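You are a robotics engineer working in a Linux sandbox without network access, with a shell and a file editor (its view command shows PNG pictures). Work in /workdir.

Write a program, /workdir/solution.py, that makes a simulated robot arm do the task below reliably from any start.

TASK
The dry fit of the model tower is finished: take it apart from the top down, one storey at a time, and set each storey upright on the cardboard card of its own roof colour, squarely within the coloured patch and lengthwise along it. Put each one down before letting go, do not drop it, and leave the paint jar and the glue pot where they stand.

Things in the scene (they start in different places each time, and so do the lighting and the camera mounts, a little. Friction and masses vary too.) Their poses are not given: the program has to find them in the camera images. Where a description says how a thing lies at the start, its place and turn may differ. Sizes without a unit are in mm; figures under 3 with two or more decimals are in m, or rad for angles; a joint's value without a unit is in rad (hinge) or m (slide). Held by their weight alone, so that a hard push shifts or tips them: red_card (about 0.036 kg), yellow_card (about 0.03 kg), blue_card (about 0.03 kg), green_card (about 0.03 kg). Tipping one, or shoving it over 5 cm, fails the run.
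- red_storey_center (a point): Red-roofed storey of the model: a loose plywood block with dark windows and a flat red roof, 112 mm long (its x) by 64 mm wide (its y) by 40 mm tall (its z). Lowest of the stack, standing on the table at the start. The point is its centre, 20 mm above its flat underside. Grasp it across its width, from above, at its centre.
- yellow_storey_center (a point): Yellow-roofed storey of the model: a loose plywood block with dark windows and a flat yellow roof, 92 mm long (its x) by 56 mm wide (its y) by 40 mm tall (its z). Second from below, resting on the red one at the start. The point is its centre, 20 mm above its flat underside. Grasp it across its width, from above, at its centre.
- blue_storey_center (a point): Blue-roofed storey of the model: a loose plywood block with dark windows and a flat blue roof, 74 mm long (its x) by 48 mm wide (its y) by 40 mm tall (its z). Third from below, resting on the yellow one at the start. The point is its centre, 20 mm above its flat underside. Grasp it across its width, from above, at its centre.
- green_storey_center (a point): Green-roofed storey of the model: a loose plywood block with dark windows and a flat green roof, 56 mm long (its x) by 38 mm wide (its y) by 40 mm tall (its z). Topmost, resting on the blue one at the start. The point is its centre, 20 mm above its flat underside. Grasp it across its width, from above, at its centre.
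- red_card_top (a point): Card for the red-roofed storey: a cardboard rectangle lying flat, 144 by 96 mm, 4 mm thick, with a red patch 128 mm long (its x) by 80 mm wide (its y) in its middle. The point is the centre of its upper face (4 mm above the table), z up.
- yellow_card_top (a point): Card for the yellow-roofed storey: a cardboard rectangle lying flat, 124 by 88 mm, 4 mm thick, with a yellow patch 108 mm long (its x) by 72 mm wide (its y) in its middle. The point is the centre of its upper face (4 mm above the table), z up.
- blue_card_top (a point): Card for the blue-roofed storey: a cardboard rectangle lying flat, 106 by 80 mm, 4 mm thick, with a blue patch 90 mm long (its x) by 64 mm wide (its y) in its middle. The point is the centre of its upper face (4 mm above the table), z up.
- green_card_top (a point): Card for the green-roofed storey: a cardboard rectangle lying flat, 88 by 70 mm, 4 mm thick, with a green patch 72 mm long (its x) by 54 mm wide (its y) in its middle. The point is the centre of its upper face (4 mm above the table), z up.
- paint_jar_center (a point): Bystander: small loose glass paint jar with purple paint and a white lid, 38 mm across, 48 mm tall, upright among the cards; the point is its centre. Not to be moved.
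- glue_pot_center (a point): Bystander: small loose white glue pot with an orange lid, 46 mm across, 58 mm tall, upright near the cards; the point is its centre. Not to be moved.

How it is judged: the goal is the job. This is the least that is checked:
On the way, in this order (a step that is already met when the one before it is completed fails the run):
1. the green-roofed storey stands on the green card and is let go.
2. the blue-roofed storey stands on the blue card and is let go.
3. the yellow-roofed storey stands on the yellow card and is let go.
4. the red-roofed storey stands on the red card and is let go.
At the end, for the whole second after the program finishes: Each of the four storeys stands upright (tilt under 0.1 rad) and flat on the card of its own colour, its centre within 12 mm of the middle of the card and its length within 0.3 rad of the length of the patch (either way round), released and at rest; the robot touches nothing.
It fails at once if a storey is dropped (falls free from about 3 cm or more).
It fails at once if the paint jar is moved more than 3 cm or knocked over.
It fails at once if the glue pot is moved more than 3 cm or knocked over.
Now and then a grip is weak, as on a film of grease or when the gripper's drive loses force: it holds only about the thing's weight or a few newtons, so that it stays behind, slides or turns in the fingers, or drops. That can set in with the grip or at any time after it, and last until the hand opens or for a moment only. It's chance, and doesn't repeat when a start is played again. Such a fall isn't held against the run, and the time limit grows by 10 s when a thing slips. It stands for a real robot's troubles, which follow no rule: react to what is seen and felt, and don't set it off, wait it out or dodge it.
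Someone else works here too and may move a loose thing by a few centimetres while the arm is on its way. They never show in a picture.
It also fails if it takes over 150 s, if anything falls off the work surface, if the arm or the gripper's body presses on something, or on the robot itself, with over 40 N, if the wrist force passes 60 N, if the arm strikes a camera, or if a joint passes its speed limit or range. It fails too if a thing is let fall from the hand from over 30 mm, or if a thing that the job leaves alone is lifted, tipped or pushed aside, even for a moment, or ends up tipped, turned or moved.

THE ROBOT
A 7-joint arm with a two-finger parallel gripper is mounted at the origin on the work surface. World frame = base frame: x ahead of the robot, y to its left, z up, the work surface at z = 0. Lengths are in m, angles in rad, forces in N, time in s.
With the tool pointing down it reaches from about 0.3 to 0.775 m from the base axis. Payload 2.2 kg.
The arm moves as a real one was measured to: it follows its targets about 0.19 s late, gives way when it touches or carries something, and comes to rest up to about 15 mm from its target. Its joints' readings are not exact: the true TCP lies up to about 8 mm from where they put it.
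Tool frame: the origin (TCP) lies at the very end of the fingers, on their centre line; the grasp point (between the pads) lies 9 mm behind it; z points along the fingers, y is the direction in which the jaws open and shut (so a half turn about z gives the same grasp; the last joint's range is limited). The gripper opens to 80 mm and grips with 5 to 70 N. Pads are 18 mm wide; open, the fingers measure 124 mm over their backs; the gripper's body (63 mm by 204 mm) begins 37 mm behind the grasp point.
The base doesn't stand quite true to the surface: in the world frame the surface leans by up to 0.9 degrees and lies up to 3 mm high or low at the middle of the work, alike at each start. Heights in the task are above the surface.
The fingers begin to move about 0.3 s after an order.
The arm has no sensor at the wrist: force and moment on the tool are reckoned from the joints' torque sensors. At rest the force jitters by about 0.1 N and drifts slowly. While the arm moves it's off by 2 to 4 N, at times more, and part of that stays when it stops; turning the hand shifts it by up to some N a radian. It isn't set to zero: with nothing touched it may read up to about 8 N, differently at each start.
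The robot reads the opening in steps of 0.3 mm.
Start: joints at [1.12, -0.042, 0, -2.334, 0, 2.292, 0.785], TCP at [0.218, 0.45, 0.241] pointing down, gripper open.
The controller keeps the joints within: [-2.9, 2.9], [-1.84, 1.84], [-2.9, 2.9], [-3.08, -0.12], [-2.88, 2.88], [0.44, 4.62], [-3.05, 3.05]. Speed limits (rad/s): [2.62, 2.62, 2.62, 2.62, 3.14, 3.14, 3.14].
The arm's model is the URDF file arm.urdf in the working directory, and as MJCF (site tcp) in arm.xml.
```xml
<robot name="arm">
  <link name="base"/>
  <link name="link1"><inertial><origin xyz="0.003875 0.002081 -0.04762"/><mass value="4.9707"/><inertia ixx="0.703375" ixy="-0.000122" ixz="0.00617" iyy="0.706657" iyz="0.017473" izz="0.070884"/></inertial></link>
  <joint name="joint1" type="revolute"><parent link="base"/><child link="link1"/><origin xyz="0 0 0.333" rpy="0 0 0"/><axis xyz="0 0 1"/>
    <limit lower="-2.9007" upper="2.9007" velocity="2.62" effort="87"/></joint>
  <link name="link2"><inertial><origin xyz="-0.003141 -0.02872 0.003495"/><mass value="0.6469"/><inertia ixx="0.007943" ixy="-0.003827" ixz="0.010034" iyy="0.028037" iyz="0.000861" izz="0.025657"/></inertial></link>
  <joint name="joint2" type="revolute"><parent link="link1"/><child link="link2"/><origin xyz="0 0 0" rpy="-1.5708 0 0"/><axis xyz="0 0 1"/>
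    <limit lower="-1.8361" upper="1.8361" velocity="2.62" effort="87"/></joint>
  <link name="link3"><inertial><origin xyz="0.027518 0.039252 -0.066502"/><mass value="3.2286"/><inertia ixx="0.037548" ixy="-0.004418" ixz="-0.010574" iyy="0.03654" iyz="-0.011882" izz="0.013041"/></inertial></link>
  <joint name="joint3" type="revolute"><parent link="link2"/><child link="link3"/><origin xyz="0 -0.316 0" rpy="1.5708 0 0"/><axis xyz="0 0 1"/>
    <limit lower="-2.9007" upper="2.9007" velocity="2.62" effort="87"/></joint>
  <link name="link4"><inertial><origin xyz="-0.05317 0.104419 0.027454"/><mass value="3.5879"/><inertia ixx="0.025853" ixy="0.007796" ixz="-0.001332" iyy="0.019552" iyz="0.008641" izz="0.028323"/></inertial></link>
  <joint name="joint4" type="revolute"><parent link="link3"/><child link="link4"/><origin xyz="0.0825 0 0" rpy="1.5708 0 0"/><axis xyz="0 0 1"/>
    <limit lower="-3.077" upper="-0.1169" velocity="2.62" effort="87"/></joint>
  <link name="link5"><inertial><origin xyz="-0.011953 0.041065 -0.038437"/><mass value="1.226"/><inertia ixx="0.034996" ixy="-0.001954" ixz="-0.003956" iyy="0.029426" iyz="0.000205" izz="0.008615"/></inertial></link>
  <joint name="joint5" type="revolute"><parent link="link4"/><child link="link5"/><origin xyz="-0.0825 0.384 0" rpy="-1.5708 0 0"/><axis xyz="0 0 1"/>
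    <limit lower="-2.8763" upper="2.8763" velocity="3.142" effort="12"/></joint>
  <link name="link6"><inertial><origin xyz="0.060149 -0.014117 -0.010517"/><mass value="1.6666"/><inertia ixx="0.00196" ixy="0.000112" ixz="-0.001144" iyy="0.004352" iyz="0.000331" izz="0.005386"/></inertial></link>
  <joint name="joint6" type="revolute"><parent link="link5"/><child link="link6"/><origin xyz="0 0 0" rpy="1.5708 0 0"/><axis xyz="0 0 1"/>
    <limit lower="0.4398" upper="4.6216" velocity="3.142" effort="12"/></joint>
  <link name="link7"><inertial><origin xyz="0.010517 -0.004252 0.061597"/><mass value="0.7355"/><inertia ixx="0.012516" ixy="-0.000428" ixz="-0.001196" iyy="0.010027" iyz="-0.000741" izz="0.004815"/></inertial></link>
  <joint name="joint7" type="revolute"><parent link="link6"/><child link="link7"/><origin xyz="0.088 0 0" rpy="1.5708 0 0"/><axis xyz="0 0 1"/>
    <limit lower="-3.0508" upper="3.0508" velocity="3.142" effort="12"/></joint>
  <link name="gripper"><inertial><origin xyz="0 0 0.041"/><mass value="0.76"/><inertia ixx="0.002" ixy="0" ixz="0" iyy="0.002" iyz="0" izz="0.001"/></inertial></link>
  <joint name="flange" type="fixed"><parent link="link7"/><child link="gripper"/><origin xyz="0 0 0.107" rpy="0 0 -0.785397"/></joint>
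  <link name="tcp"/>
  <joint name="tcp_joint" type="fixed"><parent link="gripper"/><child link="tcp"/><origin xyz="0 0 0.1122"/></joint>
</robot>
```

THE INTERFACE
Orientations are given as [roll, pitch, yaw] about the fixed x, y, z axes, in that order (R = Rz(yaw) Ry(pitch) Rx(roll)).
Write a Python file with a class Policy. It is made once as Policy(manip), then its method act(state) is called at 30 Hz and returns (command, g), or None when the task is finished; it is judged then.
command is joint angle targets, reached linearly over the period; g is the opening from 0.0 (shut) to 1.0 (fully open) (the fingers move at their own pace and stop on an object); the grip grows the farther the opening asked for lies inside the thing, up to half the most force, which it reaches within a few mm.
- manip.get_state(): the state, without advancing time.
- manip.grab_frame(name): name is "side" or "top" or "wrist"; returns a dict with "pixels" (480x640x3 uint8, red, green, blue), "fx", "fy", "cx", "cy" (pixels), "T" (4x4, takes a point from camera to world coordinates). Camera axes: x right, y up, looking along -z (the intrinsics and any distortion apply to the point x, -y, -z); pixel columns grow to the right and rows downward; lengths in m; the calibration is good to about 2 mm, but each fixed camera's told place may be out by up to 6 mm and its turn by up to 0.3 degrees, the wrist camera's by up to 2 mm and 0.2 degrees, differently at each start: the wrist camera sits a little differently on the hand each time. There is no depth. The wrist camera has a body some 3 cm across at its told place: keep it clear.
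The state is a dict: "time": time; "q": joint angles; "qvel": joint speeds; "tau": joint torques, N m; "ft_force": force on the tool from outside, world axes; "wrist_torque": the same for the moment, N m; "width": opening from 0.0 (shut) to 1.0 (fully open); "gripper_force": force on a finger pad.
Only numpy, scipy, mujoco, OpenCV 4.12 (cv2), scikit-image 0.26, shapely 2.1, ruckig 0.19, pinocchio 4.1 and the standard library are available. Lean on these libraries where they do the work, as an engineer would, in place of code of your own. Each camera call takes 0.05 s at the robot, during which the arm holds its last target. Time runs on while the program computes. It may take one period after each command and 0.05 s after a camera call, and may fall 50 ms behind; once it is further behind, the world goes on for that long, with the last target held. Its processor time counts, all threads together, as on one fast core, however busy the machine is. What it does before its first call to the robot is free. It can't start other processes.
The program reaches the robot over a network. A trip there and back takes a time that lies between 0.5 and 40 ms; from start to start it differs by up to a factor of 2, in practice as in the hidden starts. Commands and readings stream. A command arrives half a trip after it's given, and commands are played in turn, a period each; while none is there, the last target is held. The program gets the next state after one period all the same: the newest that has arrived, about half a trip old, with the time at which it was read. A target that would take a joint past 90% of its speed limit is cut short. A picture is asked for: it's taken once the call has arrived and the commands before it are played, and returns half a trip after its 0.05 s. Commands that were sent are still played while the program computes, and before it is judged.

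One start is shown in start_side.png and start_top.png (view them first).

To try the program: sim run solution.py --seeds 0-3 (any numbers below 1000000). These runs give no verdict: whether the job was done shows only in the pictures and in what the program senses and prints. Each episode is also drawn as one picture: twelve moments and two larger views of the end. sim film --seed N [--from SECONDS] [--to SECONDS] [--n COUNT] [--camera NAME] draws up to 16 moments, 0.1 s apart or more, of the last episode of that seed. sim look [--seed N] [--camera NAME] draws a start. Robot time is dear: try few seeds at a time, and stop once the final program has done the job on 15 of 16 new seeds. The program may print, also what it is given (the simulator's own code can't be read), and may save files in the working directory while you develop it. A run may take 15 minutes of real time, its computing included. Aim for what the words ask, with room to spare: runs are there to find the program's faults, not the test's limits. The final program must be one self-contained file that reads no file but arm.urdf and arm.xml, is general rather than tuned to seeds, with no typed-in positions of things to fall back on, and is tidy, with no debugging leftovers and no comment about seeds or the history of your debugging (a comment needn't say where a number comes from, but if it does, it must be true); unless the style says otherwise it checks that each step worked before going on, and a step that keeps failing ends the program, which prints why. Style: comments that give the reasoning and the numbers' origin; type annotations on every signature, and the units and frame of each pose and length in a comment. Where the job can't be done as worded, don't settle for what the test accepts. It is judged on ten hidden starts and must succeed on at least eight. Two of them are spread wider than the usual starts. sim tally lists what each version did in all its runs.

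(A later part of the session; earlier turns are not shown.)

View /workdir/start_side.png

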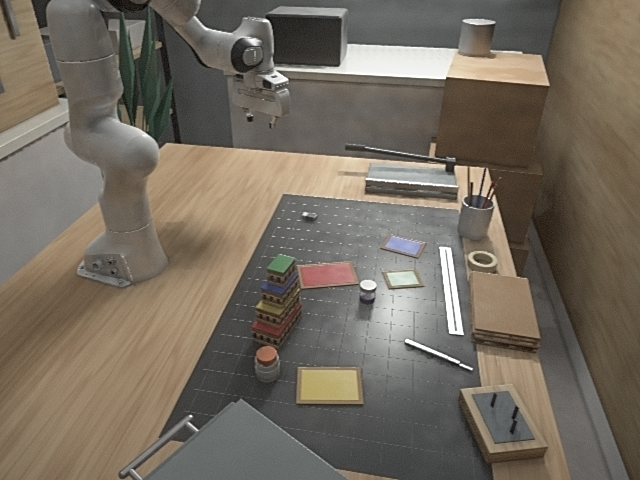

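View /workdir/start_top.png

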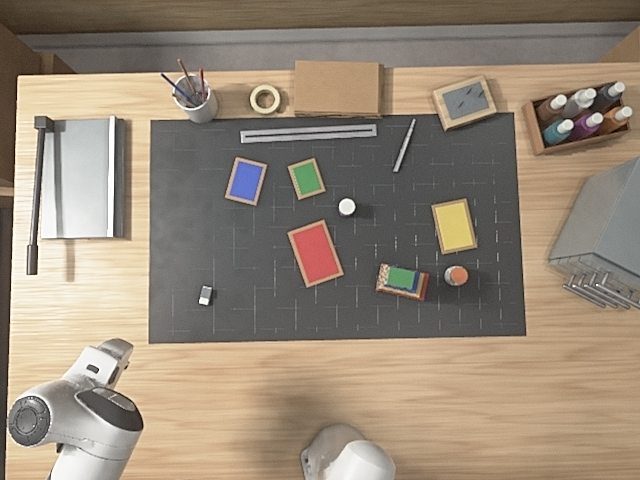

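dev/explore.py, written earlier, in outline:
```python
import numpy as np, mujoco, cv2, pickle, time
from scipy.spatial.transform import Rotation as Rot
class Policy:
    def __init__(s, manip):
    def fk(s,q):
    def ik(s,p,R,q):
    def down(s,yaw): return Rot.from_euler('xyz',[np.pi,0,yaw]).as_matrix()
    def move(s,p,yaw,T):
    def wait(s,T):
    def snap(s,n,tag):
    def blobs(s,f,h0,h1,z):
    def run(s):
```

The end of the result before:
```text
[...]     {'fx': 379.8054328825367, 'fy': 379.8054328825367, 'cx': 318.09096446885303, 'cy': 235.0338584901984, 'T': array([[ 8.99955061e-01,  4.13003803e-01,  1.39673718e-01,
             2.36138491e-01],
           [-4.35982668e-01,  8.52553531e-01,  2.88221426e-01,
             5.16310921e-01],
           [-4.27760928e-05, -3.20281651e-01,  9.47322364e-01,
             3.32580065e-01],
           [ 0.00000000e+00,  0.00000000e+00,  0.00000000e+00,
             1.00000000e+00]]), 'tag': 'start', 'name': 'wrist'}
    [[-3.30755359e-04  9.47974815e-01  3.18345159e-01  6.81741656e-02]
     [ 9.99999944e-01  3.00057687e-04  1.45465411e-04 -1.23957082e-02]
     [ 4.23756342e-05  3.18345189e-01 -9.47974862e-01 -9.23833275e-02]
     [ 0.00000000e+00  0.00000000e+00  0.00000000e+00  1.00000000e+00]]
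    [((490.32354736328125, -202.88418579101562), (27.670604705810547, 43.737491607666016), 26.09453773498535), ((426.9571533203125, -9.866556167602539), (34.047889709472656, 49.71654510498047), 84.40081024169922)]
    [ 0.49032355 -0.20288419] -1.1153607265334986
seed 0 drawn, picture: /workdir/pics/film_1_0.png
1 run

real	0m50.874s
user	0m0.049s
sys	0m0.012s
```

```bash
cd /workdir; python -c "
import cv2,numpy as np,pickle
log,fr=pickle.load(open('dev/explore.pkl','rb'))
print([(f['name'],f['tag']) for f in fr])
im=[f['pixels'][...,::-1] for f in fr]
im=[im[i] for i in (0,3,6,7,8,9,10,12)]
cv2.imwrite('m.png',np.vstack([np.hstack(im[i:i+2]) for i in (0,2,4,6)]))"
```

View /workdir/m.png

```text
[('top', 'start'), ('side', 'start'), ('wrist', 'start'), ('wrist', 't32'), ('side', 't32'), ('top', 't32'), ('wrist', 't25'), ('wrist', 't20'), ('wrist', 't25r'), ('wrist', 'c25'), ('wrist', 'c12'), ('wrist', 'c12h'), ('wrist', 'c12c')]
```

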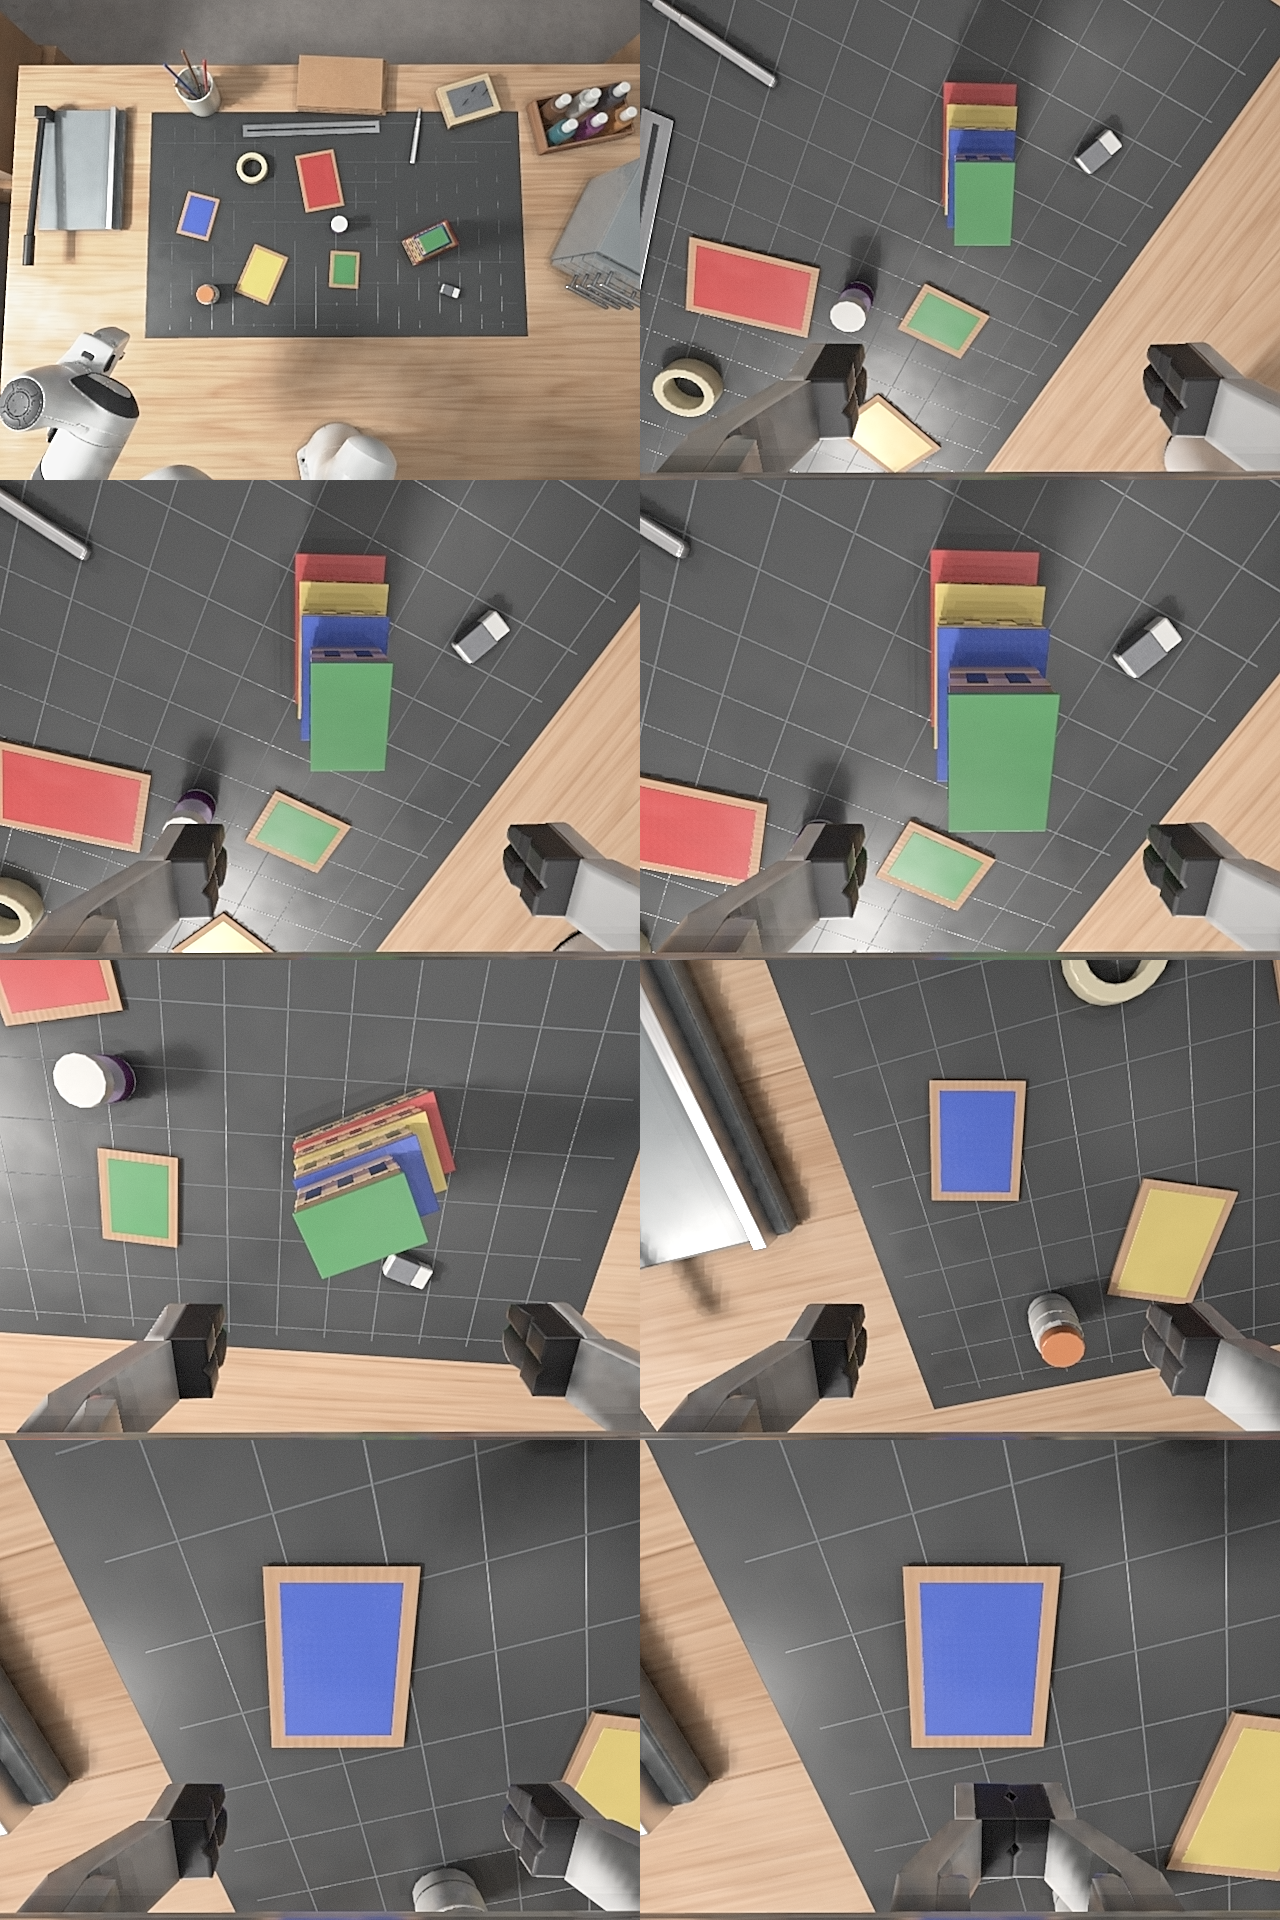

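```bash
cd /workdir; python -c "import matplotlib; print(matplotlib.__version__)"; cat > dev/an1.py <<'EOF'
import cv2,numpy as np,pickle,sys
sys.path.insert(0,'dev')
from explore import Policy
P=Policy(None)
log,fr=pickle.load(open('dev/explore.pkl','rb'))
np.set_printoptions(precision=1,suppress=True,linewidth=200)
for i,(st,q,p,g) in enumerate(log):
    if i%6==0:
        pp,R=P.fk(st['q'])
        print(f"{st['time']:.2f}",p*1000,(pp-p)*1000,(st['q']-q)*1000,st['ft_force'],round(st['width'],3),round(st['gripper_force'],1))
for f in fr:
    if f['name']=='wrist':
        p,R=P.fk(f['state']['q']);T=np.eye(4);T[:3,:3]=R;T[:3,3]=p
        print(f['tag'],(np.linalg.inv(T)@f['T'])[:3].ravel()*1000)
EOF
python dev/an1.py
```

```text
0.00 [217.5 449.4 240.4] [ 0.  0. -0.] [-0.1  1.   0.1  1.7  0.  -2.7 -0. ] [ 1.8  2.1 -3.5] 1.0 0.0
0.40 [217.5 449.4 247.2] [-0.1 -0.2 -7.1] [-0.1 11.6  0.1 -6.1  0.  15.2 -0. ] [ 1.8  2.1 -3.4] 1.0 0.0
0.60 [217.5 449.4 270.3] [ -0.   -0.  -29.8] [ -0.1  44.1   0.1 -32.9   0.   75.3  -0. ] [ 1.7  1.6 -4.3] 1.0 0.0
0.80 [217.5 449.4 299.2] [  0.7   1.5 -45.2] [ -0.1  62.7   0.1 -54.    0.  117.   -0. ] [ 1.4  3.  -5.3] 1.0 0.0
1.00 [217.5 449.4 317.2] [  1.1   2.4 -32.9] [ -0.1  41.4   0.1 -43.9   0.   89.4  -0. ] [ 2.   2.8 -4.8] 1.0 0.0
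1.20 [217.5 449.4 320. ] [  0.7   1.5 -11.2] [ -0.1  10.5   0.1 -20.9   0.   41.4  -0. ] [ 2.   2.9 -4.1] 1.0 0.0
1.40 [219.4 444.8 320. ] [-1.5  5.4 -5.4] [ 7.4 11.7  0.1 -4.4  0.  26.8 -8.2] [ 1.7  2.5 -4.4] 1.0 0.0
1.60 [228.3 423.6 320. ] [-9.6 25.3 -5.7] [ 40.9  55.8   0.1  42.9   0.   20.1 -42.3] [ 1.1  3.5 -4.1] 1.0 0.0
1.80 [246.7 379.5 320. ] [-18.4  57.2  -7.1] [ 95.3 128.6  -0.6 113.7   0.   15.2 -81.4] [ 1.2  3.7 -4.3] 1.0 0.0
2.00 [274.8 312.5 320. ] [-25.4  87.   -7.6] [ 167.5  183.5   -4.4  156.4    0.    19.8 -107.4] [ 1.   4.4 -5. ] 1.0 0.0
2.20 [310.5 227.1 320. ] [-30.1 108.3  -5.8] [ 253.3  184.7  -10.9  146.9    0.    26.1 -106. ] [ 1.4  4.3 -4. ] 1.0 0.0
2.40 [350.5 131.4 320. ] [-33.5 117.6  -3.7] [323.6 107.8 -18.3  79.2   0.   18.4 -90.8] [ 3.2  2.8 -4.7] 1.0 0.0
2.60 [390.9  34.8 320. ] [-37.  115.   -2.2] [330.3 -25.1 -21.9 -25.6   0.   -0.2 -97.8] [ 4.1  0.6 -4.7] 1.0 0.0
2.80 [427.6 -52.9 320. ] [-44.9 101.6  -1.5] [ 268.6 -146.5  -21.9 -129.     0.   -17.5 -130.5] [ 4.6 -1.7 -4.6] 1.0 0.0
3.00 [ 457.1 -123.4  320. ] [-48.6  83.1   1.6] [ 185.2 -201.8  -21.9 -187.     0.   -10.6 -150.5] [ 4.1 -2.7 -4.3] 1.0 0.0
3.20 [ 477.2 -171.5  320. ] [-40.4  59.7   1.8] [ 115.3 -173.   -21.9 -176.1    0.     5.4 -134.3] [ 3.3 -3.5 -3.8] 1.0 0.0
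3.40 [ 487.5 -196.2  320. ] [-26.5  32.9  -1.7] [  63.6 -104.6  -21.9 -121.     0.    13.2  -92. ] [ 2.6 -3.8 -3.6] 1.0 0.0
3.60 [ 490.3 -202.8  320. ] [-13.2  10.1  -5.1] [ 29.5 -40.4 -21.4 -59.6   0.   15.7 -47.1] [ 2.7 -4.4 -4.8] 1.0 0.0
3.80 [ 490.3 -202.9  320. ] [-5.6  0.9 -6. ] [ 16.7 -10.  -19.2 -27.4   0.   15.8 -21.7] [ 2.7 -4.4 -4.5] 1.0 0.0
4.00 [ 490.3 -202.9  320. ] [-3.6  1.3 -5.2] [ 16.3  -7.  -16.7 -22.2   0.   15.8 -13.4] [ 1.9 -4.  -4.3] 1.0 0.0
4.20 [ 490.3 -202.9  320. ] [-3.4  1.6 -5. ] [ 16.3  -7.  -15.9 -21.8   0.   15.8 -11.7] [ 2.1 -4.  -4.2] 1.0 0.0
4.40 [ 490.3 -202.9  320. ] [-3.4  1.6 -5. ] [ 16.3  -7.  -15.9 -21.8   0.   15.8 -11.6] [ 2.1 -4.  -4.2] 1.0 0.0
4.60 [ 490.3 -202.9  320. ] [-3.4  1.6 -5. ] [ 16.3  -7.  -15.9 -21.8   0.   15.8 -11.5] [ 2.3 -4.  -4.4] 1.0 0.0
5.00 [ 490.3 -202.9  318.7] [-3.4  1.6 -3.6] [ 16.3  -8.2 -15.9 -19.6   0.   12.4 -11.5] [ 2.1 -4.  -4.3] 1.0 0.0
5.20 [ 490.3 -202.9  305.3] [-3.4  1.6  9.6] [ 16.3 -20.6 -15.9   1.1   0.  -21.  -11.5] [ 2.  -4.2 -4.2] 1.0 0.0
5.40 [ 490.3 -202.9  280.6] [-3.8  1.8 27.9] [ 16.3 -36.7 -15.9  34.    0.  -80.6 -11.4] [ 2.9 -4.  -3. ] 1.0 0.0
5.60 [ 490.3 -202.9  258.5] [-3.3  1.6 28.2] [ 16.3 -36.7 -15.9  37.1   0.  -89.9 -11.3] [ 2.6 -4.1 -3. ] 1.0 0.0
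5.80 [ 490.3 -202.9  250.2] [-3.1  1.5 10.6] [ 16.3 -13.5 -15.9  18.2   0.  -52.8 -11.3] [ 2.9 -3.8 -4.2] 1.0 0.0
6.00 [ 490.3 -202.9  250. ] [-3.   1.4 -2. ] [ 16.3   5.5 -15.9   7.2   0.  -25.8 -11.3] [ 3.8 -4.3 -3.9] 1.0 0.0
6.20 [ 490.3 -202.9  250. ] [-2.6  1.3 -2.6] [ 16.3   6.8 -15.9   6.7   0.  -22.8 -11.3] [ 3.5 -4.  -3.8] 1.0 0.0
6.40 [ 490.3 -202.9  250. ] [-2.6  1.2 -2.6] [ 16.3   6.8 -15.9   6.7   0.  -22.5 -11.3] [ 3.4 -4.1 -3.9] 1.0 0.0
6.60 [ 490.3 -202.9  250. ] [-2.6  1.2 -2.6] [ 16.3   6.7 -15.9   6.7   0.  -22.5 -11.3] [ 3.5 -4.1 -3.8] 1.0 0.0
6.80 [ 490.3 -202.9  250. ] [-2.6  1.2 -2.6] [ 16.3   6.8 -15.9   6.7   0.  -22.5 -11.3] [ 3.4 -3.9 -3.7] 1.0 0.0
7.07 [ 490.3 -202.9  249. ] [-2.6  1.2 -1.6] [ 16.3   5.4 -15.9   7.8   0.  -24.9 -11.3] [ 3.4 -4.  -3.8] 1.0 0.0
7.27 [ 490.3 -202.9  239.5] [-2.5  1.2  7.9] [ 16.3  -8.4 -15.9  17.4   0.  -47.6 -11.3] [ 3.3 -3.8 -3.8] 1.0 0.0
7.47 [ 490.3 -202.9  221.9] [-2.9  1.3 20.9] [ 16.3 -31.8 -15.9  24.4   0.  -74.5 -11.3] [ 4.2 -4.8 -3.7] 1.0 0.0
7.67 [ 490.3 -202.9  206.1] [-3.5  1.6 20.7] [ 16.3 -36.1 -15.9  18.7   0.  -72.6 -11.3] [ 4.1 -3.4 -3.6] 1.0 0.0
7.87 [ 490.3 -202.9  200.1] [-3.6  1.5  8.2] [ 16.3 -15.5 -15.9   9.3   0.  -45.3 -11.3] [ 4.  -4.1 -3.2] 1.0 0.0
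8.07 [ 490.3 -202.9  200. ] [-3.2  1.3 -1.1] [ 16.3   2.5 -15.9   5.9   0.  -26.1 -11.3] [ 3.7 -4.1 -3.3] 1.0 0.0
8.27 [ 490.3 -202.9  200. ] [-2.9  1.2 -1.7] [ 16.3   4.  -15.9   5.9   0.  -23.8 -11.3] [ 3.5 -3.9 -2.9] 1.0 0.0
8.47 [ 490.3 -202.9  200. ] [-2.9  1.2 -1.7] [ 16.3   4.  -15.9   5.9   0.  -23.6 -11.3] [ 3.4 -4.  -2.8] 1.0 0.0
8.67 [ 490.3 -202.9  200. ] [-2.9  1.2 -1.7] [ 16.3   4.  -15.9   5.9   0.  -23.6 -11.3] [ 3.4 -4.2 -2.9] 1.0 0.0
8.87 [ 490.3 -202.9  200. ] [-2.9  1.2 -1.7] [ 16.3   4.  -15.9   5.9   0.  -23.6 -11.3] [ 3.4 -4.  -3. ] 1.0 0.0
9.13 [ 491.9 -202.9  200. ] [-4.5  1.2 -1.7] [ 15.1   0.2 -15.9   0.7   0.  -22.2 -12.4] [ 3.4 -4.  -2.9] 1.0 0.0
9.33 [ 492.3 -202.9  200. ] [-4.8  1.2 -1.6] [ 14.8  -0.8 -15.8  -0.6   0.  -21.4 -12.4] [ 3.5 -4.  -2.8] 1.0 0.0
9.53 [ 492.3 -202.9  200. ] [-4.7  1.3 -1.6] [ 14.8  -0.8 -15.6  -0.6   0.  -21.1 -12. ] [ 3.6 -4.2 -3.1] 1.0 0.0
9.73 [ 492.3 -202.9  200. ] [-4.7  1.3 -1.6] [ 14.8  -0.8 -15.5  -0.6   0.  -21.1 -11.9] [ 3.4 -4.1 -3.1] 1.0 0.0
9.93 [ 493.9 -202.9  200. ] [-6.2  1.3 -1.6] [ 13.7  -4.6 -15.5  -5.8   0.  -19.7 -13.1] [ 3.3 -4.2 -3. ] 1.0 0.0
10.13 [ 494.3 -202.9  200. ] [-6.5  1.5 -1.6] [ 13.4  -5.7 -15.1  -7.2   0.  -18.8 -12.8] [ 3.7 -4.1 -2.9] 1.0 0.0
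10.33 [ 494.3 -202.9  200. ] [-6.3  1.8 -1.6] [ 13.4  -5.7 -14.5  -7.2   0.  -18.6 -12.2] [ 3.6 -4.3 -3.1] 1.0 0.0
10.53 [ 494.3 -202.9  200. ] [-6.3  1.8 -1.6] [ 13.4  -5.7 -14.5  -7.2   0.  -18.6 -12.2] [ 3.6 -4.3 -3.1] 1.0 0.0
10.73 [ 495.9 -202.9  200. ] [-7.9  1.8 -1.6] [ 12.3  -9.5 -14.5 -12.4   0.  -17.1 -13.3] [ 3.5 -4.4 -3.2] 1.0 0.0
10.93 [ 496.3 -202.9  200. ] [-8.1  1.9 -1.5] [ 12.  -10.5 -14.1 -13.8   0.  -16.3 -13.1] [ 3.5 -4.3 -3.3] 1.0 0.0
11.13 [ 496.3 -202.9  200. ] [-7.9  2.2 -1.5] [ 12.  -10.5 -13.5 -13.7   0.  -16.1 -12.5] [ 3.5 -4.6 -3.5] 1.0 0.0
11.33 [ 496.3 -202.9  200. ] [-7.9  2.2 -1.5] [ 12.  -10.5 -13.5 -13.7   0.  -16.1 -12.4] [ 3.3 -4.4 -3.5] 1.0 0.0
11.53 [ 497.9 -202.9  200. ] [-9.5  2.2 -1.5] [ 10.9 -14.3 -13.5 -18.9   0.  -14.7 -13.5] [ 3.2 -4.5 -3.2] 1.0 0.0
11.73 [ 498.3 -202.9  200. ] [-9.2  2.2 -1.1] [ 10.6 -14.7 -13.1 -18.6   0.  -14.3 -13.3] [ 3.6 -4.5 -3.6] 1.0 0.0
11.93 [ 498.3 -202.9  200. ] [-8.2  2.1 -1. ] [ 10.6 -12.7 -12.5 -15.9   0.  -14.3 -12.7] [ 3.8 -4.4 -3.9] 1.0 0.0
12.13 [ 498.3 -202.9  200. ] [-8.1  2.  -1.2] [ 10.6 -11.9 -12.5 -15.3   0.  -14.3 -12.7] [ 3.6 -4.5 -4.1] 1.0 0.0
12.33 [ 492.  -202.9  200. ] [-1.7  2.  -1.2] [ 15.1   3.4 -12.5   5.6   0.  -19.9  -8.2] [ 3.8 -4.3 -3.9] 1.0 0.0
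12.53 [ 490.3 -202.9  200. ] [-0.2  1.9 -1.2] [ 15.9   7.4 -12.5  10.9   0.  -21.4  -7. ] [ 3.9 -4.1 -4. ] 1.0 0.0
12.73 [ 490.3 -202.9  200. ] [-0.9  1.2 -1.6] [ 14.3   7.4 -12.5  10.    0.  -21.4  -7. ] [ 3.9 -4.  -4. ] 1.0 0.0
12.93 [ 490.3 -202.9  200. ] [-1.   1.2 -1.7] [ 14.1   7.4 -12.5   9.8   0.  -21.4  -7. ] [ 4.1 -3.7 -3.9] 1.0 0.0
13.13 [ 490.3 -201.3  200. ] [-1.  -0.4 -1.7] [ 11.4   9.  -12.5  12.    0.  -21.9  -9.8] [ 4.2 -3.8 -3.7] 1.0 0.0
13.33 [ 490.3 -200.9  200. ] [-1.2 -0.7 -1.9] [ 10.6   9.4 -12.5  12.1   0.  -22.1 -10.5] [ 3.9 -4.1 -4. ] 1.0 0.0
13.53 [ 490.3 -200.9  200. ] [-1.4 -0.6 -2.1] [ 10.6   9.4 -12.5  11.5   0.  -22.1 -10.5] [ 3.7 -3.8 -3.8] 1.0 0.0
13.73 [ 490.3 -200.9  200. ] [-1.4 -0.6 -2.1] [ 10.6   9.4 -12.4  11.4   0.  -22.1 -10.5] [ 3.8 -3.9 -3.7] 1.0 0.0
13.93 [ 490.3 -199.3  200. ] [-1.4 -2.2 -2.1] [  7.9  11.  -12.4  13.6   0.  -22.6 -13.3] [ 3.8 -3.8 -3.6] 1.0 0.0
14.13 [ 490.3 -198.9  200. ] [-1.4 -2.  -2.3] [  7.1  11.4 -11.4  13.7   0.  -22.8 -13.8] [ 3.7 -4.  -3.8] 1.0 0.0
14.33 [ 490.3 -198.9  200. ] [-1.4 -1.2 -2.6] [  7.1  11.4 -10.   13.    0.  -22.8 -13.1] [ 3.4 -4.2 -3.7] 1.0 0.0
14.53 [ 490.3 -198.9  200. ] [-1.4 -1.2 -2.6] [  7.1  11.4 -10.   13.    0.  -22.8 -13.1] [ 3.5 -4.3 -3.5] 1.0 0.0
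14.73 [ 490.3 -197.3  200. ] [-1.4 -2.8 -2.6] [  4.4  12.9 -10.   15.1   0.  -23.3 -15.9] [ 3.5 -4.3 -3.7] 1.0 0.0
14.93 [ 490.3 -196.9  200. ] [-1.4 -2.6 -2.8] [  3.6  13.3  -9.   15.2   0.  -23.5 -15.4] [ 3.6 -4.5 -3.8] 1.0 0.0
15.13 [ 490.3 -196.9  200. ] [-1.3 -1.8 -3. ] [  3.6  13.3  -7.5  14.6   0.  -23.5 -13.9] [ 3.1 -4.6 -3.5] 1.0 0.0
15.33 [ 490.3 -196.9  200. ] [-1.3 -1.8 -3. ] [  3.6  13.3  -7.5  14.6   0.  -23.5 -13.8] [ 3.1 -4.7 -3.5] 1.0 0.0
15.53 [ 490.3 -195.3  200. ] [-1.3 -3.4 -3. ] [  0.8  14.8  -7.5  16.7   0.  -24.  -16.6] [ 3.  -4.8 -3.6] 1.0 0.0
15.73 [ 490.3 -194.9  200. ] [-1.3 -3.2 -3.2] [  0.1  15.3  -6.6  16.8   0.  -24.2 -16. ] [ 3.6 -4.6 -3.6] 1.0 0.0
15.93 [ 490.3 -194.9  200. ] [-1.2 -2.4 -3.5] [  0.1  15.2  -5.1  16.1   0.  -24.2 -14.5] [ 3.2 -4.3 -3.7] 1.0 0.0
16.13 [ 490.3 -194.9  200. ] [-1.2 -2.4 -3.5] [  0.1  15.3  -5.   16.1   0.  -24.2 -14.5] [ 3.  -4.4 -3.7] 1.0 0.0
16.33 [ 490.3 -201.2  200. ] [-1.2  4.  -3.5] [ 11.2   9.1  -5.    7.8   0.  -22.   -3.4] [ 2.9 -4.4 -3.6] 1.0 0.0
16.53 [ 490.3 -202.9  200. ] [-1.4  5.1 -3.5] [ 13.1   7.4  -5.    5.5   0.  -21.1  -0.5] [ 3.2 -4.1 -3.9] 1.0 0.0
16.73 [ 490.3 -202.9  200. ] [-2.1  3.1 -3.4] [  9.1   7.4  -5.    5.5   0.  -20.8  -0.5] [ 3.  -3.3 -4.1] 1.0 0.0
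16.93 [ 490.3 -202.9  200. ] [-2.2  2.9 -3.4] [  8.7   7.4  -5.    5.5   0.  -20.8  -0.5] [ 3.2 -3.3 -4.4] 1.0 0.0
17.13 [ 490.3 -202.9  201.6] [-2.2  2.9 -5. ] [  8.7  10.2  -5.    4.4   0.  -16.9  -0.5] [ 3.1 -3.3 -4.4] 1.0 0.0
17.33 [ 490.3 -202.9  202. ] [-2.2  2.9 -5.4] [  8.7  10.9  -5.    4.1   0.  -15.9  -0.5] [ 3.1 -3.3 -4.6] 1.0 0.0
17.53 [ 490.3 -202.9  202. ] [-2.2  2.9 -5.4] [  8.7  10.9  -5.    4.1   0.  -15.9  -0.5] [ 3.1 -3.5 -4.7] 1.0 0.0
17.73 [ 490.3 -202.9  202. ] [-2.2  2.9 -5.4] [  8.7  10.9  -5.    4.1   0.  -15.9  -0.5] [ 3.1 -3.4 -4.7] 1.0 0.0
17.93 [ 490.3 -202.9  203.6] [-2.2  2.9 -7. ] [  8.7  13.6  -5.    3.    0.  -12.   -0.5] [ 3.1 -3.4 -4.5] 1.0 0.0
18.13 [ 490.3 -202.9  204. ] [-2.2  2.9 -7.4] [  8.7  14.4  -5.    2.7   0.  -11.   -0.5] [ 3.  -3.4 -4.4] 1.0 0.0
18.33 [ 490.3 -202.9  204. ] [-2.2  2.9 -7.4] [  8.7  14.4  -5.    2.7   0.  -11.   -0.5] [ 3.2 -3.6 -4.7] 1.0 0.0
18.53 [ 490.3 -202.9  204. ] [-2.2  2.9 -7.4] [  8.7  14.4  -5.    2.7   0.  -11.   -0.5] [ 3.1 -3.5 -4.5] 1.0 0.0
18.73 [ 490.3 -202.9  205.6] [-2.2  2.9 -9. ] [ 8.7 17.1 -5.   1.5  0.  -7.1 -0.5] [ 3.1 -3.3 -4.5] 1.0 0.0
18.93 [ 490.3 -202.9  206. ] [-2.   2.9 -8.8] [ 8.7 16.6 -5.   1.2  0.  -6.1 -0.5] [ 3.5 -4.  -4.8] 1.0 0.0
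19.13 [ 490.3 -202.9  206. ] [-1.8  2.7 -7.6] [ 8.7 14.3 -5.   1.2  0.  -6.1 -0.5] [ 3.8 -4.1 -4.9] 1.0 0.0
19.33 [ 490.3 -202.9  206. ] [-1.7  2.7 -7.4] [ 8.7 14.  -5.   1.2  0.  -6.1 -0.5] [ 3.4 -3.9 -5.2] 1.0 0.0
19.53 [ 490.3 -202.9  207.6] [-1.7  2.7 -9. ] [ 8.7 16.7 -5.   0.1  0.  -2.2 -0.5] [ 3.5 -3.9 -5.1] 1.0 0.0
19.73 [ 490.3 -202.9  208. ] [-1.6  2.7 -8.9] [ 8.7 16.5 -5.  -0.2  0.  -1.2 -0.5] [ 3.6 -3.9 -4.7] 1.0 0.0
19.93 [ 490.3 -202.9  208. ] [-1.3  2.6 -7.8] [ 8.7 14.5 -5.  -0.2  0.  -1.2 -0.5] [ 3.3 -3.9 -5. ] 1.0 0.0
20.13 [ 490.3 -202.9  208. ] [-1.3  2.5 -7.7] [ 8.7 14.2 -5.  -0.2  0.  -1.2 -0.5] [ 3.2 -3.8 -4.6] 1.0 0.0
20.33 [ 490.3 -202.9  201.7] [-1.3  2.5 -1.4] [  8.7   3.3  -5.    4.4   0.  -16.6  -0.5] [ 3.3 -3.8 -4.7] 1.0 0.0
20.53 [ 490.3 -202.9  200. ] [-1.3  2.6  0.3] [  8.7   0.4  -5.    5.5   0.  -20.7  -0.5] [ 3.6 -3.9 -4.7] 1.0 0.0
20.73 [ 490.3 -202.9  200. ] [-1.6  2.7  0. ] [  8.7   0.4  -5.1   4.8   0.  -20.7  -0.5] [ 3.6 -3.7 -4.6] 1.0 0.0
20.93 [ 490.3 -202.9  200. ] [-1.6  2.7 -0. ] [  8.7   0.4  -5.    4.8   0.  -20.7  -0.5] [ 3.7 -3.9 -4.7] 1.0 0.0
21.13 [ 490.3 -202.9  201. ] [-1.6  2.7 -1. ] [  8.7   2.   -5.    4.1   0.  -18.4  -0.5] [ 3.6 -3.9 -4.7] 1.0 0.0
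21.33 [ 490.3 -202.9  210.5] [ -1.6   2.7 -10.5] [ 8.7 18.4 -5.  -2.9  0.   4.9 -0.5] [ 3.8 -3.9 -4.6] 1.0 0.0
21.53 [ 490.3 -202.9  228.1] [ -1.    2.4 -26.9] [  8.7  45.4  -5.  -16.6   0.   48.3  -0.5] [ 3.1 -3.6 -5.5] 1.0 0.0
21.73 [ 490.3 -202.9  243.9] [  2.    1.2 -30.5] [  8.7  51.4  -5.  -22.4   0.   73.1  -0.5] [ 3.5 -3.6 -5.8] 1.0 0.0
21.93 [ 490.3 -202.9  249.9] [  2.6   1.  -17.8] [  8.7  29.6  -5.  -14.6   0.   48.5  -0.5] [ 3.1 -4.3 -3.4] 1.0 0.0
22.13 [ 490.3 -202.9  250. ] [ 1.9  1.3 -7.7] [ 8.7 11.  -5.  -9.9  0.  28.1  6.9] [ 2.9 -4.2 -4.5] 1.0 0.0
22.33 [ 490.3 -202.9  250. ] [ 1.5  1.4 -7. ] [ 8.7  9.3 -5.  -9.9  0.  25.7 90.2] [ 3.1 -4.1 -4.9] 1.0 0.0
22.53 [ 490.3 -202.9  250. ] [ 1.5  1.5 -7. ] [  8.7   9.3  -5.   -9.9   0.   25.4 227.4] [ 3.6 -4.  -4.7] 1.0 0.0
22.73 [ 490.3 -202.9  250. ] [ 1.5  1.5 -7. ] [  8.7   9.3  -5.   -9.9   0.   25.4 335.2] [ 4.3 -3.9 -5.5] 1.0 0.0
22.93 [ 490.3 -202.9  250. ] [ 1.5  1.5 -7. ] [  8.7   9.3  -5.1  -9.9   0.   25.4 363.8] [ 4.1 -2.3 -5. ] 1.0 0.0
23.13 [ 490.3 -202.9  250. ] [ 1.5  1.5 -7. ] [  8.7   9.3  -5.   -9.9   0.   25.4 300. ] [ 5.1 -1.9 -4.8] 1.0 0.0
23.33 [ 490.3 -202.9  250. ] [ 1.5  1.5 -7. ] [  8.7   9.3  -5.   -9.9   0.   25.4 174.2] [ 4.8 -0.6 -4.7] 1.0 0.0
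23.53 [ 490.3 -202.9  250. ] [ 1.5  1.5 -7. ] [ 8.7  9.3 -5.  -9.9  0.  25.4 60.6] [ 4.5  0.1 -4.4] 1.0 0.0
23.73 [ 490.3 -202.9  250. ] [ 1.5  1.5 -7. ] [ 8.7  9.3 -5.  -9.9  0.  25.4 23.4] [ 4.2 -1.3 -4.6] 1.0 0.0
23.93 [ 490.3 -202.9  250. ] [ 1.5  1.5 -7. ] [ 8.7  9.3 -5.  -9.9  0.  25.4 16.8] [ 4.3 -0.9 -4.9] 1.0 0.0
24.13 [ 490.3 -202.9  250. ] [ 1.5  1.5 -7. ] [ 8.7  9.3 -5.  -9.9  0.  25.4 15.7] [ 4.4 -1.  -5.1] 1.0 0.0
24.33 [ 490.3 -202.9  250. ] [ 1.5  1.5 -7. ] [ 8.7  9.3 -5.  -9.9  0.  25.4 15.5] [ 4.5 -1.1 -4.9] 1.0 0.0
24.53 [ 490.3 -202.9  250. ] [ 1.5  1.4 -7. ] [ 8.6  9.3 -5.  -9.9  0.  25.4 15.4] [ 4.4 -1.1 -4.9] 1.0 0.0
24.81 [ 491.4 -195.7  250. ] [ 0.4 -5.7 -7. ] [-4.6 14.  -5.  -4.   0.  24.2 -2.4] [ 4.2 -1.  -4.9] 1.0 0.0
25.01 [ 496.1 -164.2  250. ] [ -3.7 -35.6  -7. ] [-62.5  31.7  -3.3  18.1   0.   19.8 -81.8] [ 4.1 -2.2 -4.6] 1.0 0.0
25.21 [ 505.4 -102.3  250. ] [ -5.6 -75.7  -7.2] [-143.    49.3    0.5   39.5    0.    15.2 -190.4] [ 3.2 -2.2 -4.3] 1.0 0.0
25.41 [518.5 -15.3 250. ] [  -6.4 -103.7   -7.5] [-205.5   29.3    6.7   14.3    0.    17.2 -271.5] [ 5.1 -1.8 -3.8] 1.0 0.0
25.61 [533.5  84.6 250. ] [ -10.  -115.    -6.7] [-227.6  -35.6   12.2  -65.3    0.    32.7 -304.5] [ 5.3 -1.5 -4.3] 1.0 0.0
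25.81 [548.1 181.8 250. ] [ -19.9 -111.1   -2.5] [-202.  -126.7   14.7 -177.6    0.    64.6 -280.4] [ 3.5 -1.4 -4. ] 1.0 0.0
26.01 [560.1 261.5 250. ] [-24.2 -94.    1.9] [-148.8 -172.3   14.9 -239.4    0.    88.3 -217.2] [ 4.  -0.5 -2.6] 1.0 0.0
26.21 [567.9 313.4 250. ] [-21.9 -64.8   1.3] [ -91.9 -153.    14.9 -224.9    0.    91.4 -140.3] [ 3.8 -1.7 -4.9] 1.0 0.0
26.41 [571.2 335.5 250. ] [-15.8 -30.7  -1.9] [ -43.9  -92.8   14.9 -148.8    0.    70.6  -68.8] [ 3.3 -1.3 -3.7] 1.0 0.0
26.61 [571.6 338.2 250. ] [-9.  -6.4 -4.6] [-15.9 -34.9  14.9 -68.3   0.   43.9 -22.8] [ 3.9 -2.1 -4.4] 1.0 0.0
26.81 [571.6 338.2 250. ] [-4.4 -1.7 -5. ] [-12.4 -14.2  14.  -37.4   0.   31.8 -12.9] [ 4.  -2.5 -4.4] 1.0 0.0
27.01 [571.6 338.2 250. ] [-3.1 -2.4 -4. ] [-12.4 -12.8  12.  -32.4   0.   28.1 -12.8] [ 3.8 -2.2 -4.5] 1.0 0.0
27.21 [571.6 338.2 250. ] [-3.  -2.4 -3.7] [-12.4 -12.8  12.  -31.7   0.   27.4 -12.6] [ 3.7 -2.1 -4.9] 1.0 0.0
27.41 [571.6 338.2 250. ] [-3.  -2.4 -3.8] [-12.4 -12.7  12.  -31.7   0.   27.3 -12.6] [ 3.9 -2.2 -4.6] 1.0 0.0
27.61 [571.6 338.2 250. ] [-3.  -2.4 -3.7] [-12.4 -12.8  12.  -31.7   0.   27.3 -12.6] [ 3.8 -2.1 -4.8] 1.0 0.0
27.88 [571.6 338.2 246.2] [-3.  -2.4  0.1] [-12.4 -16.6  12.  -27.5   0.   19.2 -12.6] [ 3.9 -2.  -4.7] 1.0 0.0
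28.07 [571.6 338.2 230.7] [-3.2 -2.5 14. ] [-12.4 -30.8  12.  -11.5   0.  -13.4 -12.6] [ 4.1 -1.9 -3.5] 1.0 0.0
28.27 [571.6 338.2 203.7] [-4.4 -3.2 30.4] [-12.4 -47.1  12.   11.5   0.  -68.3 -12.4] [ 3.8 -1.8 -2.7] 1.0 0.0
28.48 [571.6 338.2 171.6] [-3.8 -2.8 38.6] [-12.4 -56.3  12.   21.5   0.  -95.3 -12.4] [ 4.9 -1.8 -3. ] 1.0 0.0
28.68 [571.6 338.2 143.2] [-3.7 -2.6 33.5] [-12.4 -53.3  12.   13.1   0.  -86.5 -12.3] [ 4.9 -0.3 -3.4] 1.0 0.0
28.88 [571.6 338.2 125.5] [-3.9 -2.6 20.2] [-12.4 -35.6  12.    4.5   0.  -62.1 -12.4] [ 3.5 -1.2 -3.4] 1.0 0.0
29.07 [571.6 338.2 120.1] [-3.8 -2.5  5.3] [-12.4 -11.   12.    2.5   0.  -36.3 -12.4] [ 4.9 -1.7 -3.9] 1.0 0.0
29.27 [571.6 338.2 120. ] [-3.7 -2.5 -1.8] [-12.4   1.2  11.9   2.5   0.  -23.8 -12.3] [ 4.5 -2.  -3.9] 1.0 0.0
29.48 [571.6 338.2 120. ] [-3.5 -2.3 -1.8] [-12.4   1.5  11.9   2.5   0.  -22.5 -12.4] [ 4.5 -2.  -3.7] 1.0 0.0
29.68 [571.6 338.2 120. ] [-3.4 -2.3 -1.8] [-12.4   1.5  11.9   2.5   0.  -22.3 -12.4] [ 4.3 -2.  -3.8] 1.0 0.0
29.88 [571.6 338.2 120. ] [-3.4 -2.3 -1.8] [-12.4   1.5  11.9   2.5   0.  -22.3 -12.3] [ 4.3 -1.7 -3.7] 1.0 0.0
30.07 [571.6 338.2 120. ] [-3.4 -2.3 -1.8] [-12.4   1.5  11.9   2.5   0.  -22.3 -12.3] [ 4.4 -1.9 -3.7] 1.0 0.0
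30.34 [571.6 338.2 120. ] [-3.4 -2.3 -1.8] [-12.4   1.5  11.9   2.5   0.  -22.3 -12.4] [ 4.4 -1.9 -3.6] 1.0 0.0
30.54 [571.6 338.2 120. ] [-3.4 -2.3 -1.8] [-12.4   1.5  11.9   2.5   0.  -22.3 -12.4] [ 4.4 -1.9 -3.7] 1.0 0.0
30.74 [571.6 338.2 120. ] [-3.4 -2.3 -1.8] [-12.4   1.5  11.9   2.5   0.  -22.3 -12.4] [ 4.3 -1.8 -3.6] 0.823 0.0
30.94 [571.6 338.2 120. ] [-3.4 -2.3 -1.8] [-12.4   1.5  11.9   2.5   0.  -22.3 -12.4] [ 4.3 -2.  -3.6] 0.578 0.0
31.14 [571.6 338.2 120. ] [-3.4 -2.3 -1.8] [-12.4   1.5  11.9   2.5   0.  -22.3 -12.4] [ 4.4 -1.8 -3.6] 0.5 0.0
31.34 [571.6 338.2 120. ] [-3.4 -2.3 -1.8] [-12.4   1.5  11.9   2.5   0.  -22.3 -12.4] [ 4.3 -1.9 -3.6] 0.5 0.0
31.54 [571.6 338.2 120. ] [-3.4 -2.3 -1.8] [-12.4   1.5  11.9   2.5   0.  -22.3 -12.3] [ 4.4 -1.9 -3.6] 0.5 0.0
31.74 [571.6 338.2 120. ] [-3.4 -2.3 -1.8] [-12.4   1.5  11.9   2.5   0.  -22.3 -12.3] [ 4.4 -1.9 -3.6] 0.5 0.0
32.01 [571.6 338.2 120. ] [-3.4 -2.3 -1.8] [-12.4   1.5  11.9   2.5   0.  -22.3 -12.3] [ 4.3 -1.9 -3.6] 0.5 0.0
32.21 [571.6 338.2 120. ] [-3.4 -2.3 -1.8] [-12.4   1.5  11.9   2.5   0.  -22.3 -12.3] [ 4.5 -1.9 -3.5] 0.44 0.0
32.41 [571.6 338.2 120. ] [-3.4 -2.3 -1.8] [-12.4   1.5  11.9   2.5   0.  -22.3 -12.4] [ 4.4 -1.8 -3.5] 0.203 0.0
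32.61 [571.6 338.2 120. ] [-3.4 -2.3 -1.8] [-12.4   1.5  11.9   2.5   0.  -22.3 -12.3] [ 4.5 -1.9 -3.5] 0.009 0.0
32.81 [571.6 338.2 120. ] [-3.4 -2.3 -1.8] [-12.4   1.5  11.9   2.5   0.  -22.3 -12.4] [ 4.5 -1.8 -3.6] 0.004 0.0
33.01 [571.6 338.2 120. ] [-3.4 -2.3 -1.8] [-12.4   1.5  11.9   2.5   0.  -22.3 -12.3] [ 4.2 -2.  -3.6] 0.004 0.0
33.21 [571.6 338.2 120. ] [-3.4 -2.3 -1.8] [-12.4   1.5  11.9   2.5   0.  -22.3 -12.4] [ 4.5 -1.8 -3.5] 0.004 0.0
33.48 [571.6 338.2 120. ] [-3.4 -2.3 -1.8] [-12.4   1.5  11.9   2.5   0.  -22.3 -12.4] [ 4.5 -2.  -3.6] 0.004 0.0
33.67 [571.6 338.2 120. ] [-3.4 -2.3 -1.8] [-12.4   1.5  11.9   2.5   0.  -22.3 -12.4] [ 4.5 -1.9 -3.5] 0.004 0.0
33.88 [571.6 338.2 120. ] [-3.4 -2.3 -1.8] [-12.4   1.5  11.9   2.5   0.  -22.3 -12.3] [ 4.4 -2.  -3.7] 0.181 0.0
34.08 [571.6 338.2 120. ] [-3.4 -2.3 -1.8] [-12.4   1.5  11.9   2.5   0.  -22.3 -12.4] [ 4.4 -1.9 -3.6] 0.427 0.0
34.27 [571.6 338.2 120. ] [-3.4 -2.3 -1.8] [-12.4   1.5  11.9   2.5   0.  -22.3 -12.4] [ 4.5 -2.1 -3.5] 0.677 0.0
34.48 [571.6 338.2 120. ] [-3.4 -2.3 -1.8] [-12.4   1.5  11.9   2.5   0.  -22.3 -12.3] [ 4.4 -1.9 -3.5] 0.927 0.0
34.67 [571.6 338.2 120. ] [-3.4 -2.3 -1.8] [-12.4   1.5  11.9   2.5   0.  -22.3 -12.3] [ 4.4 -1.9 -3.5] 1.0 0.0
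start [  -0.3  948.   318.4   68.2 1000.     0.3    0.1  -12.4    0.   318.4 -948.   -92.4]
t32 [  -0.3  948.   318.3   68.2 1000.     0.3    0.1  -12.4    0.   318.3 -948.   -92.4]
t25 [  -0.3  948.   318.3   68.2 1000.     0.3    0.1  -12.4    0.   318.3 -948.   -92.4]
t20 [  -0.3  948.   318.3   68.2 1000.     0.3    0.1  -12.4    0.   318.3 -948.   -92.4]
t25r [  -0.3  948.   318.4   68.2 1000.     0.3    0.1  -12.4    0.   318.4 -948.   -92.4]
c25 [  -0.3  948.   318.3   68.2 1000.     0.3    0.1  -12.4    0.   318.3 -948.   -92.4]
c12 [  -0.3  948.   318.3   68.2 1000.     0.3    0.1  -12.4    0.   318.3 -948.   -92.4]
c12h [  -0.3  948.   318.3   68.2 1000.     0.3    0.1  -12.4    0.   318.3 -948.   -92.4]
c12c [  -0.3  948.   318.3   68.2 1000.     0.3    0.1  -12.4    0.   318.3 -948.   -92.4]
Traceback (most recent call last):
  File "<string>", line 1, in <module>
    import matplotlib; print(matplotlib.__version__)
    ^^^^^^^^^^^^^^^^^
ModuleNotFoundError: No module named 'matplotlib'
```

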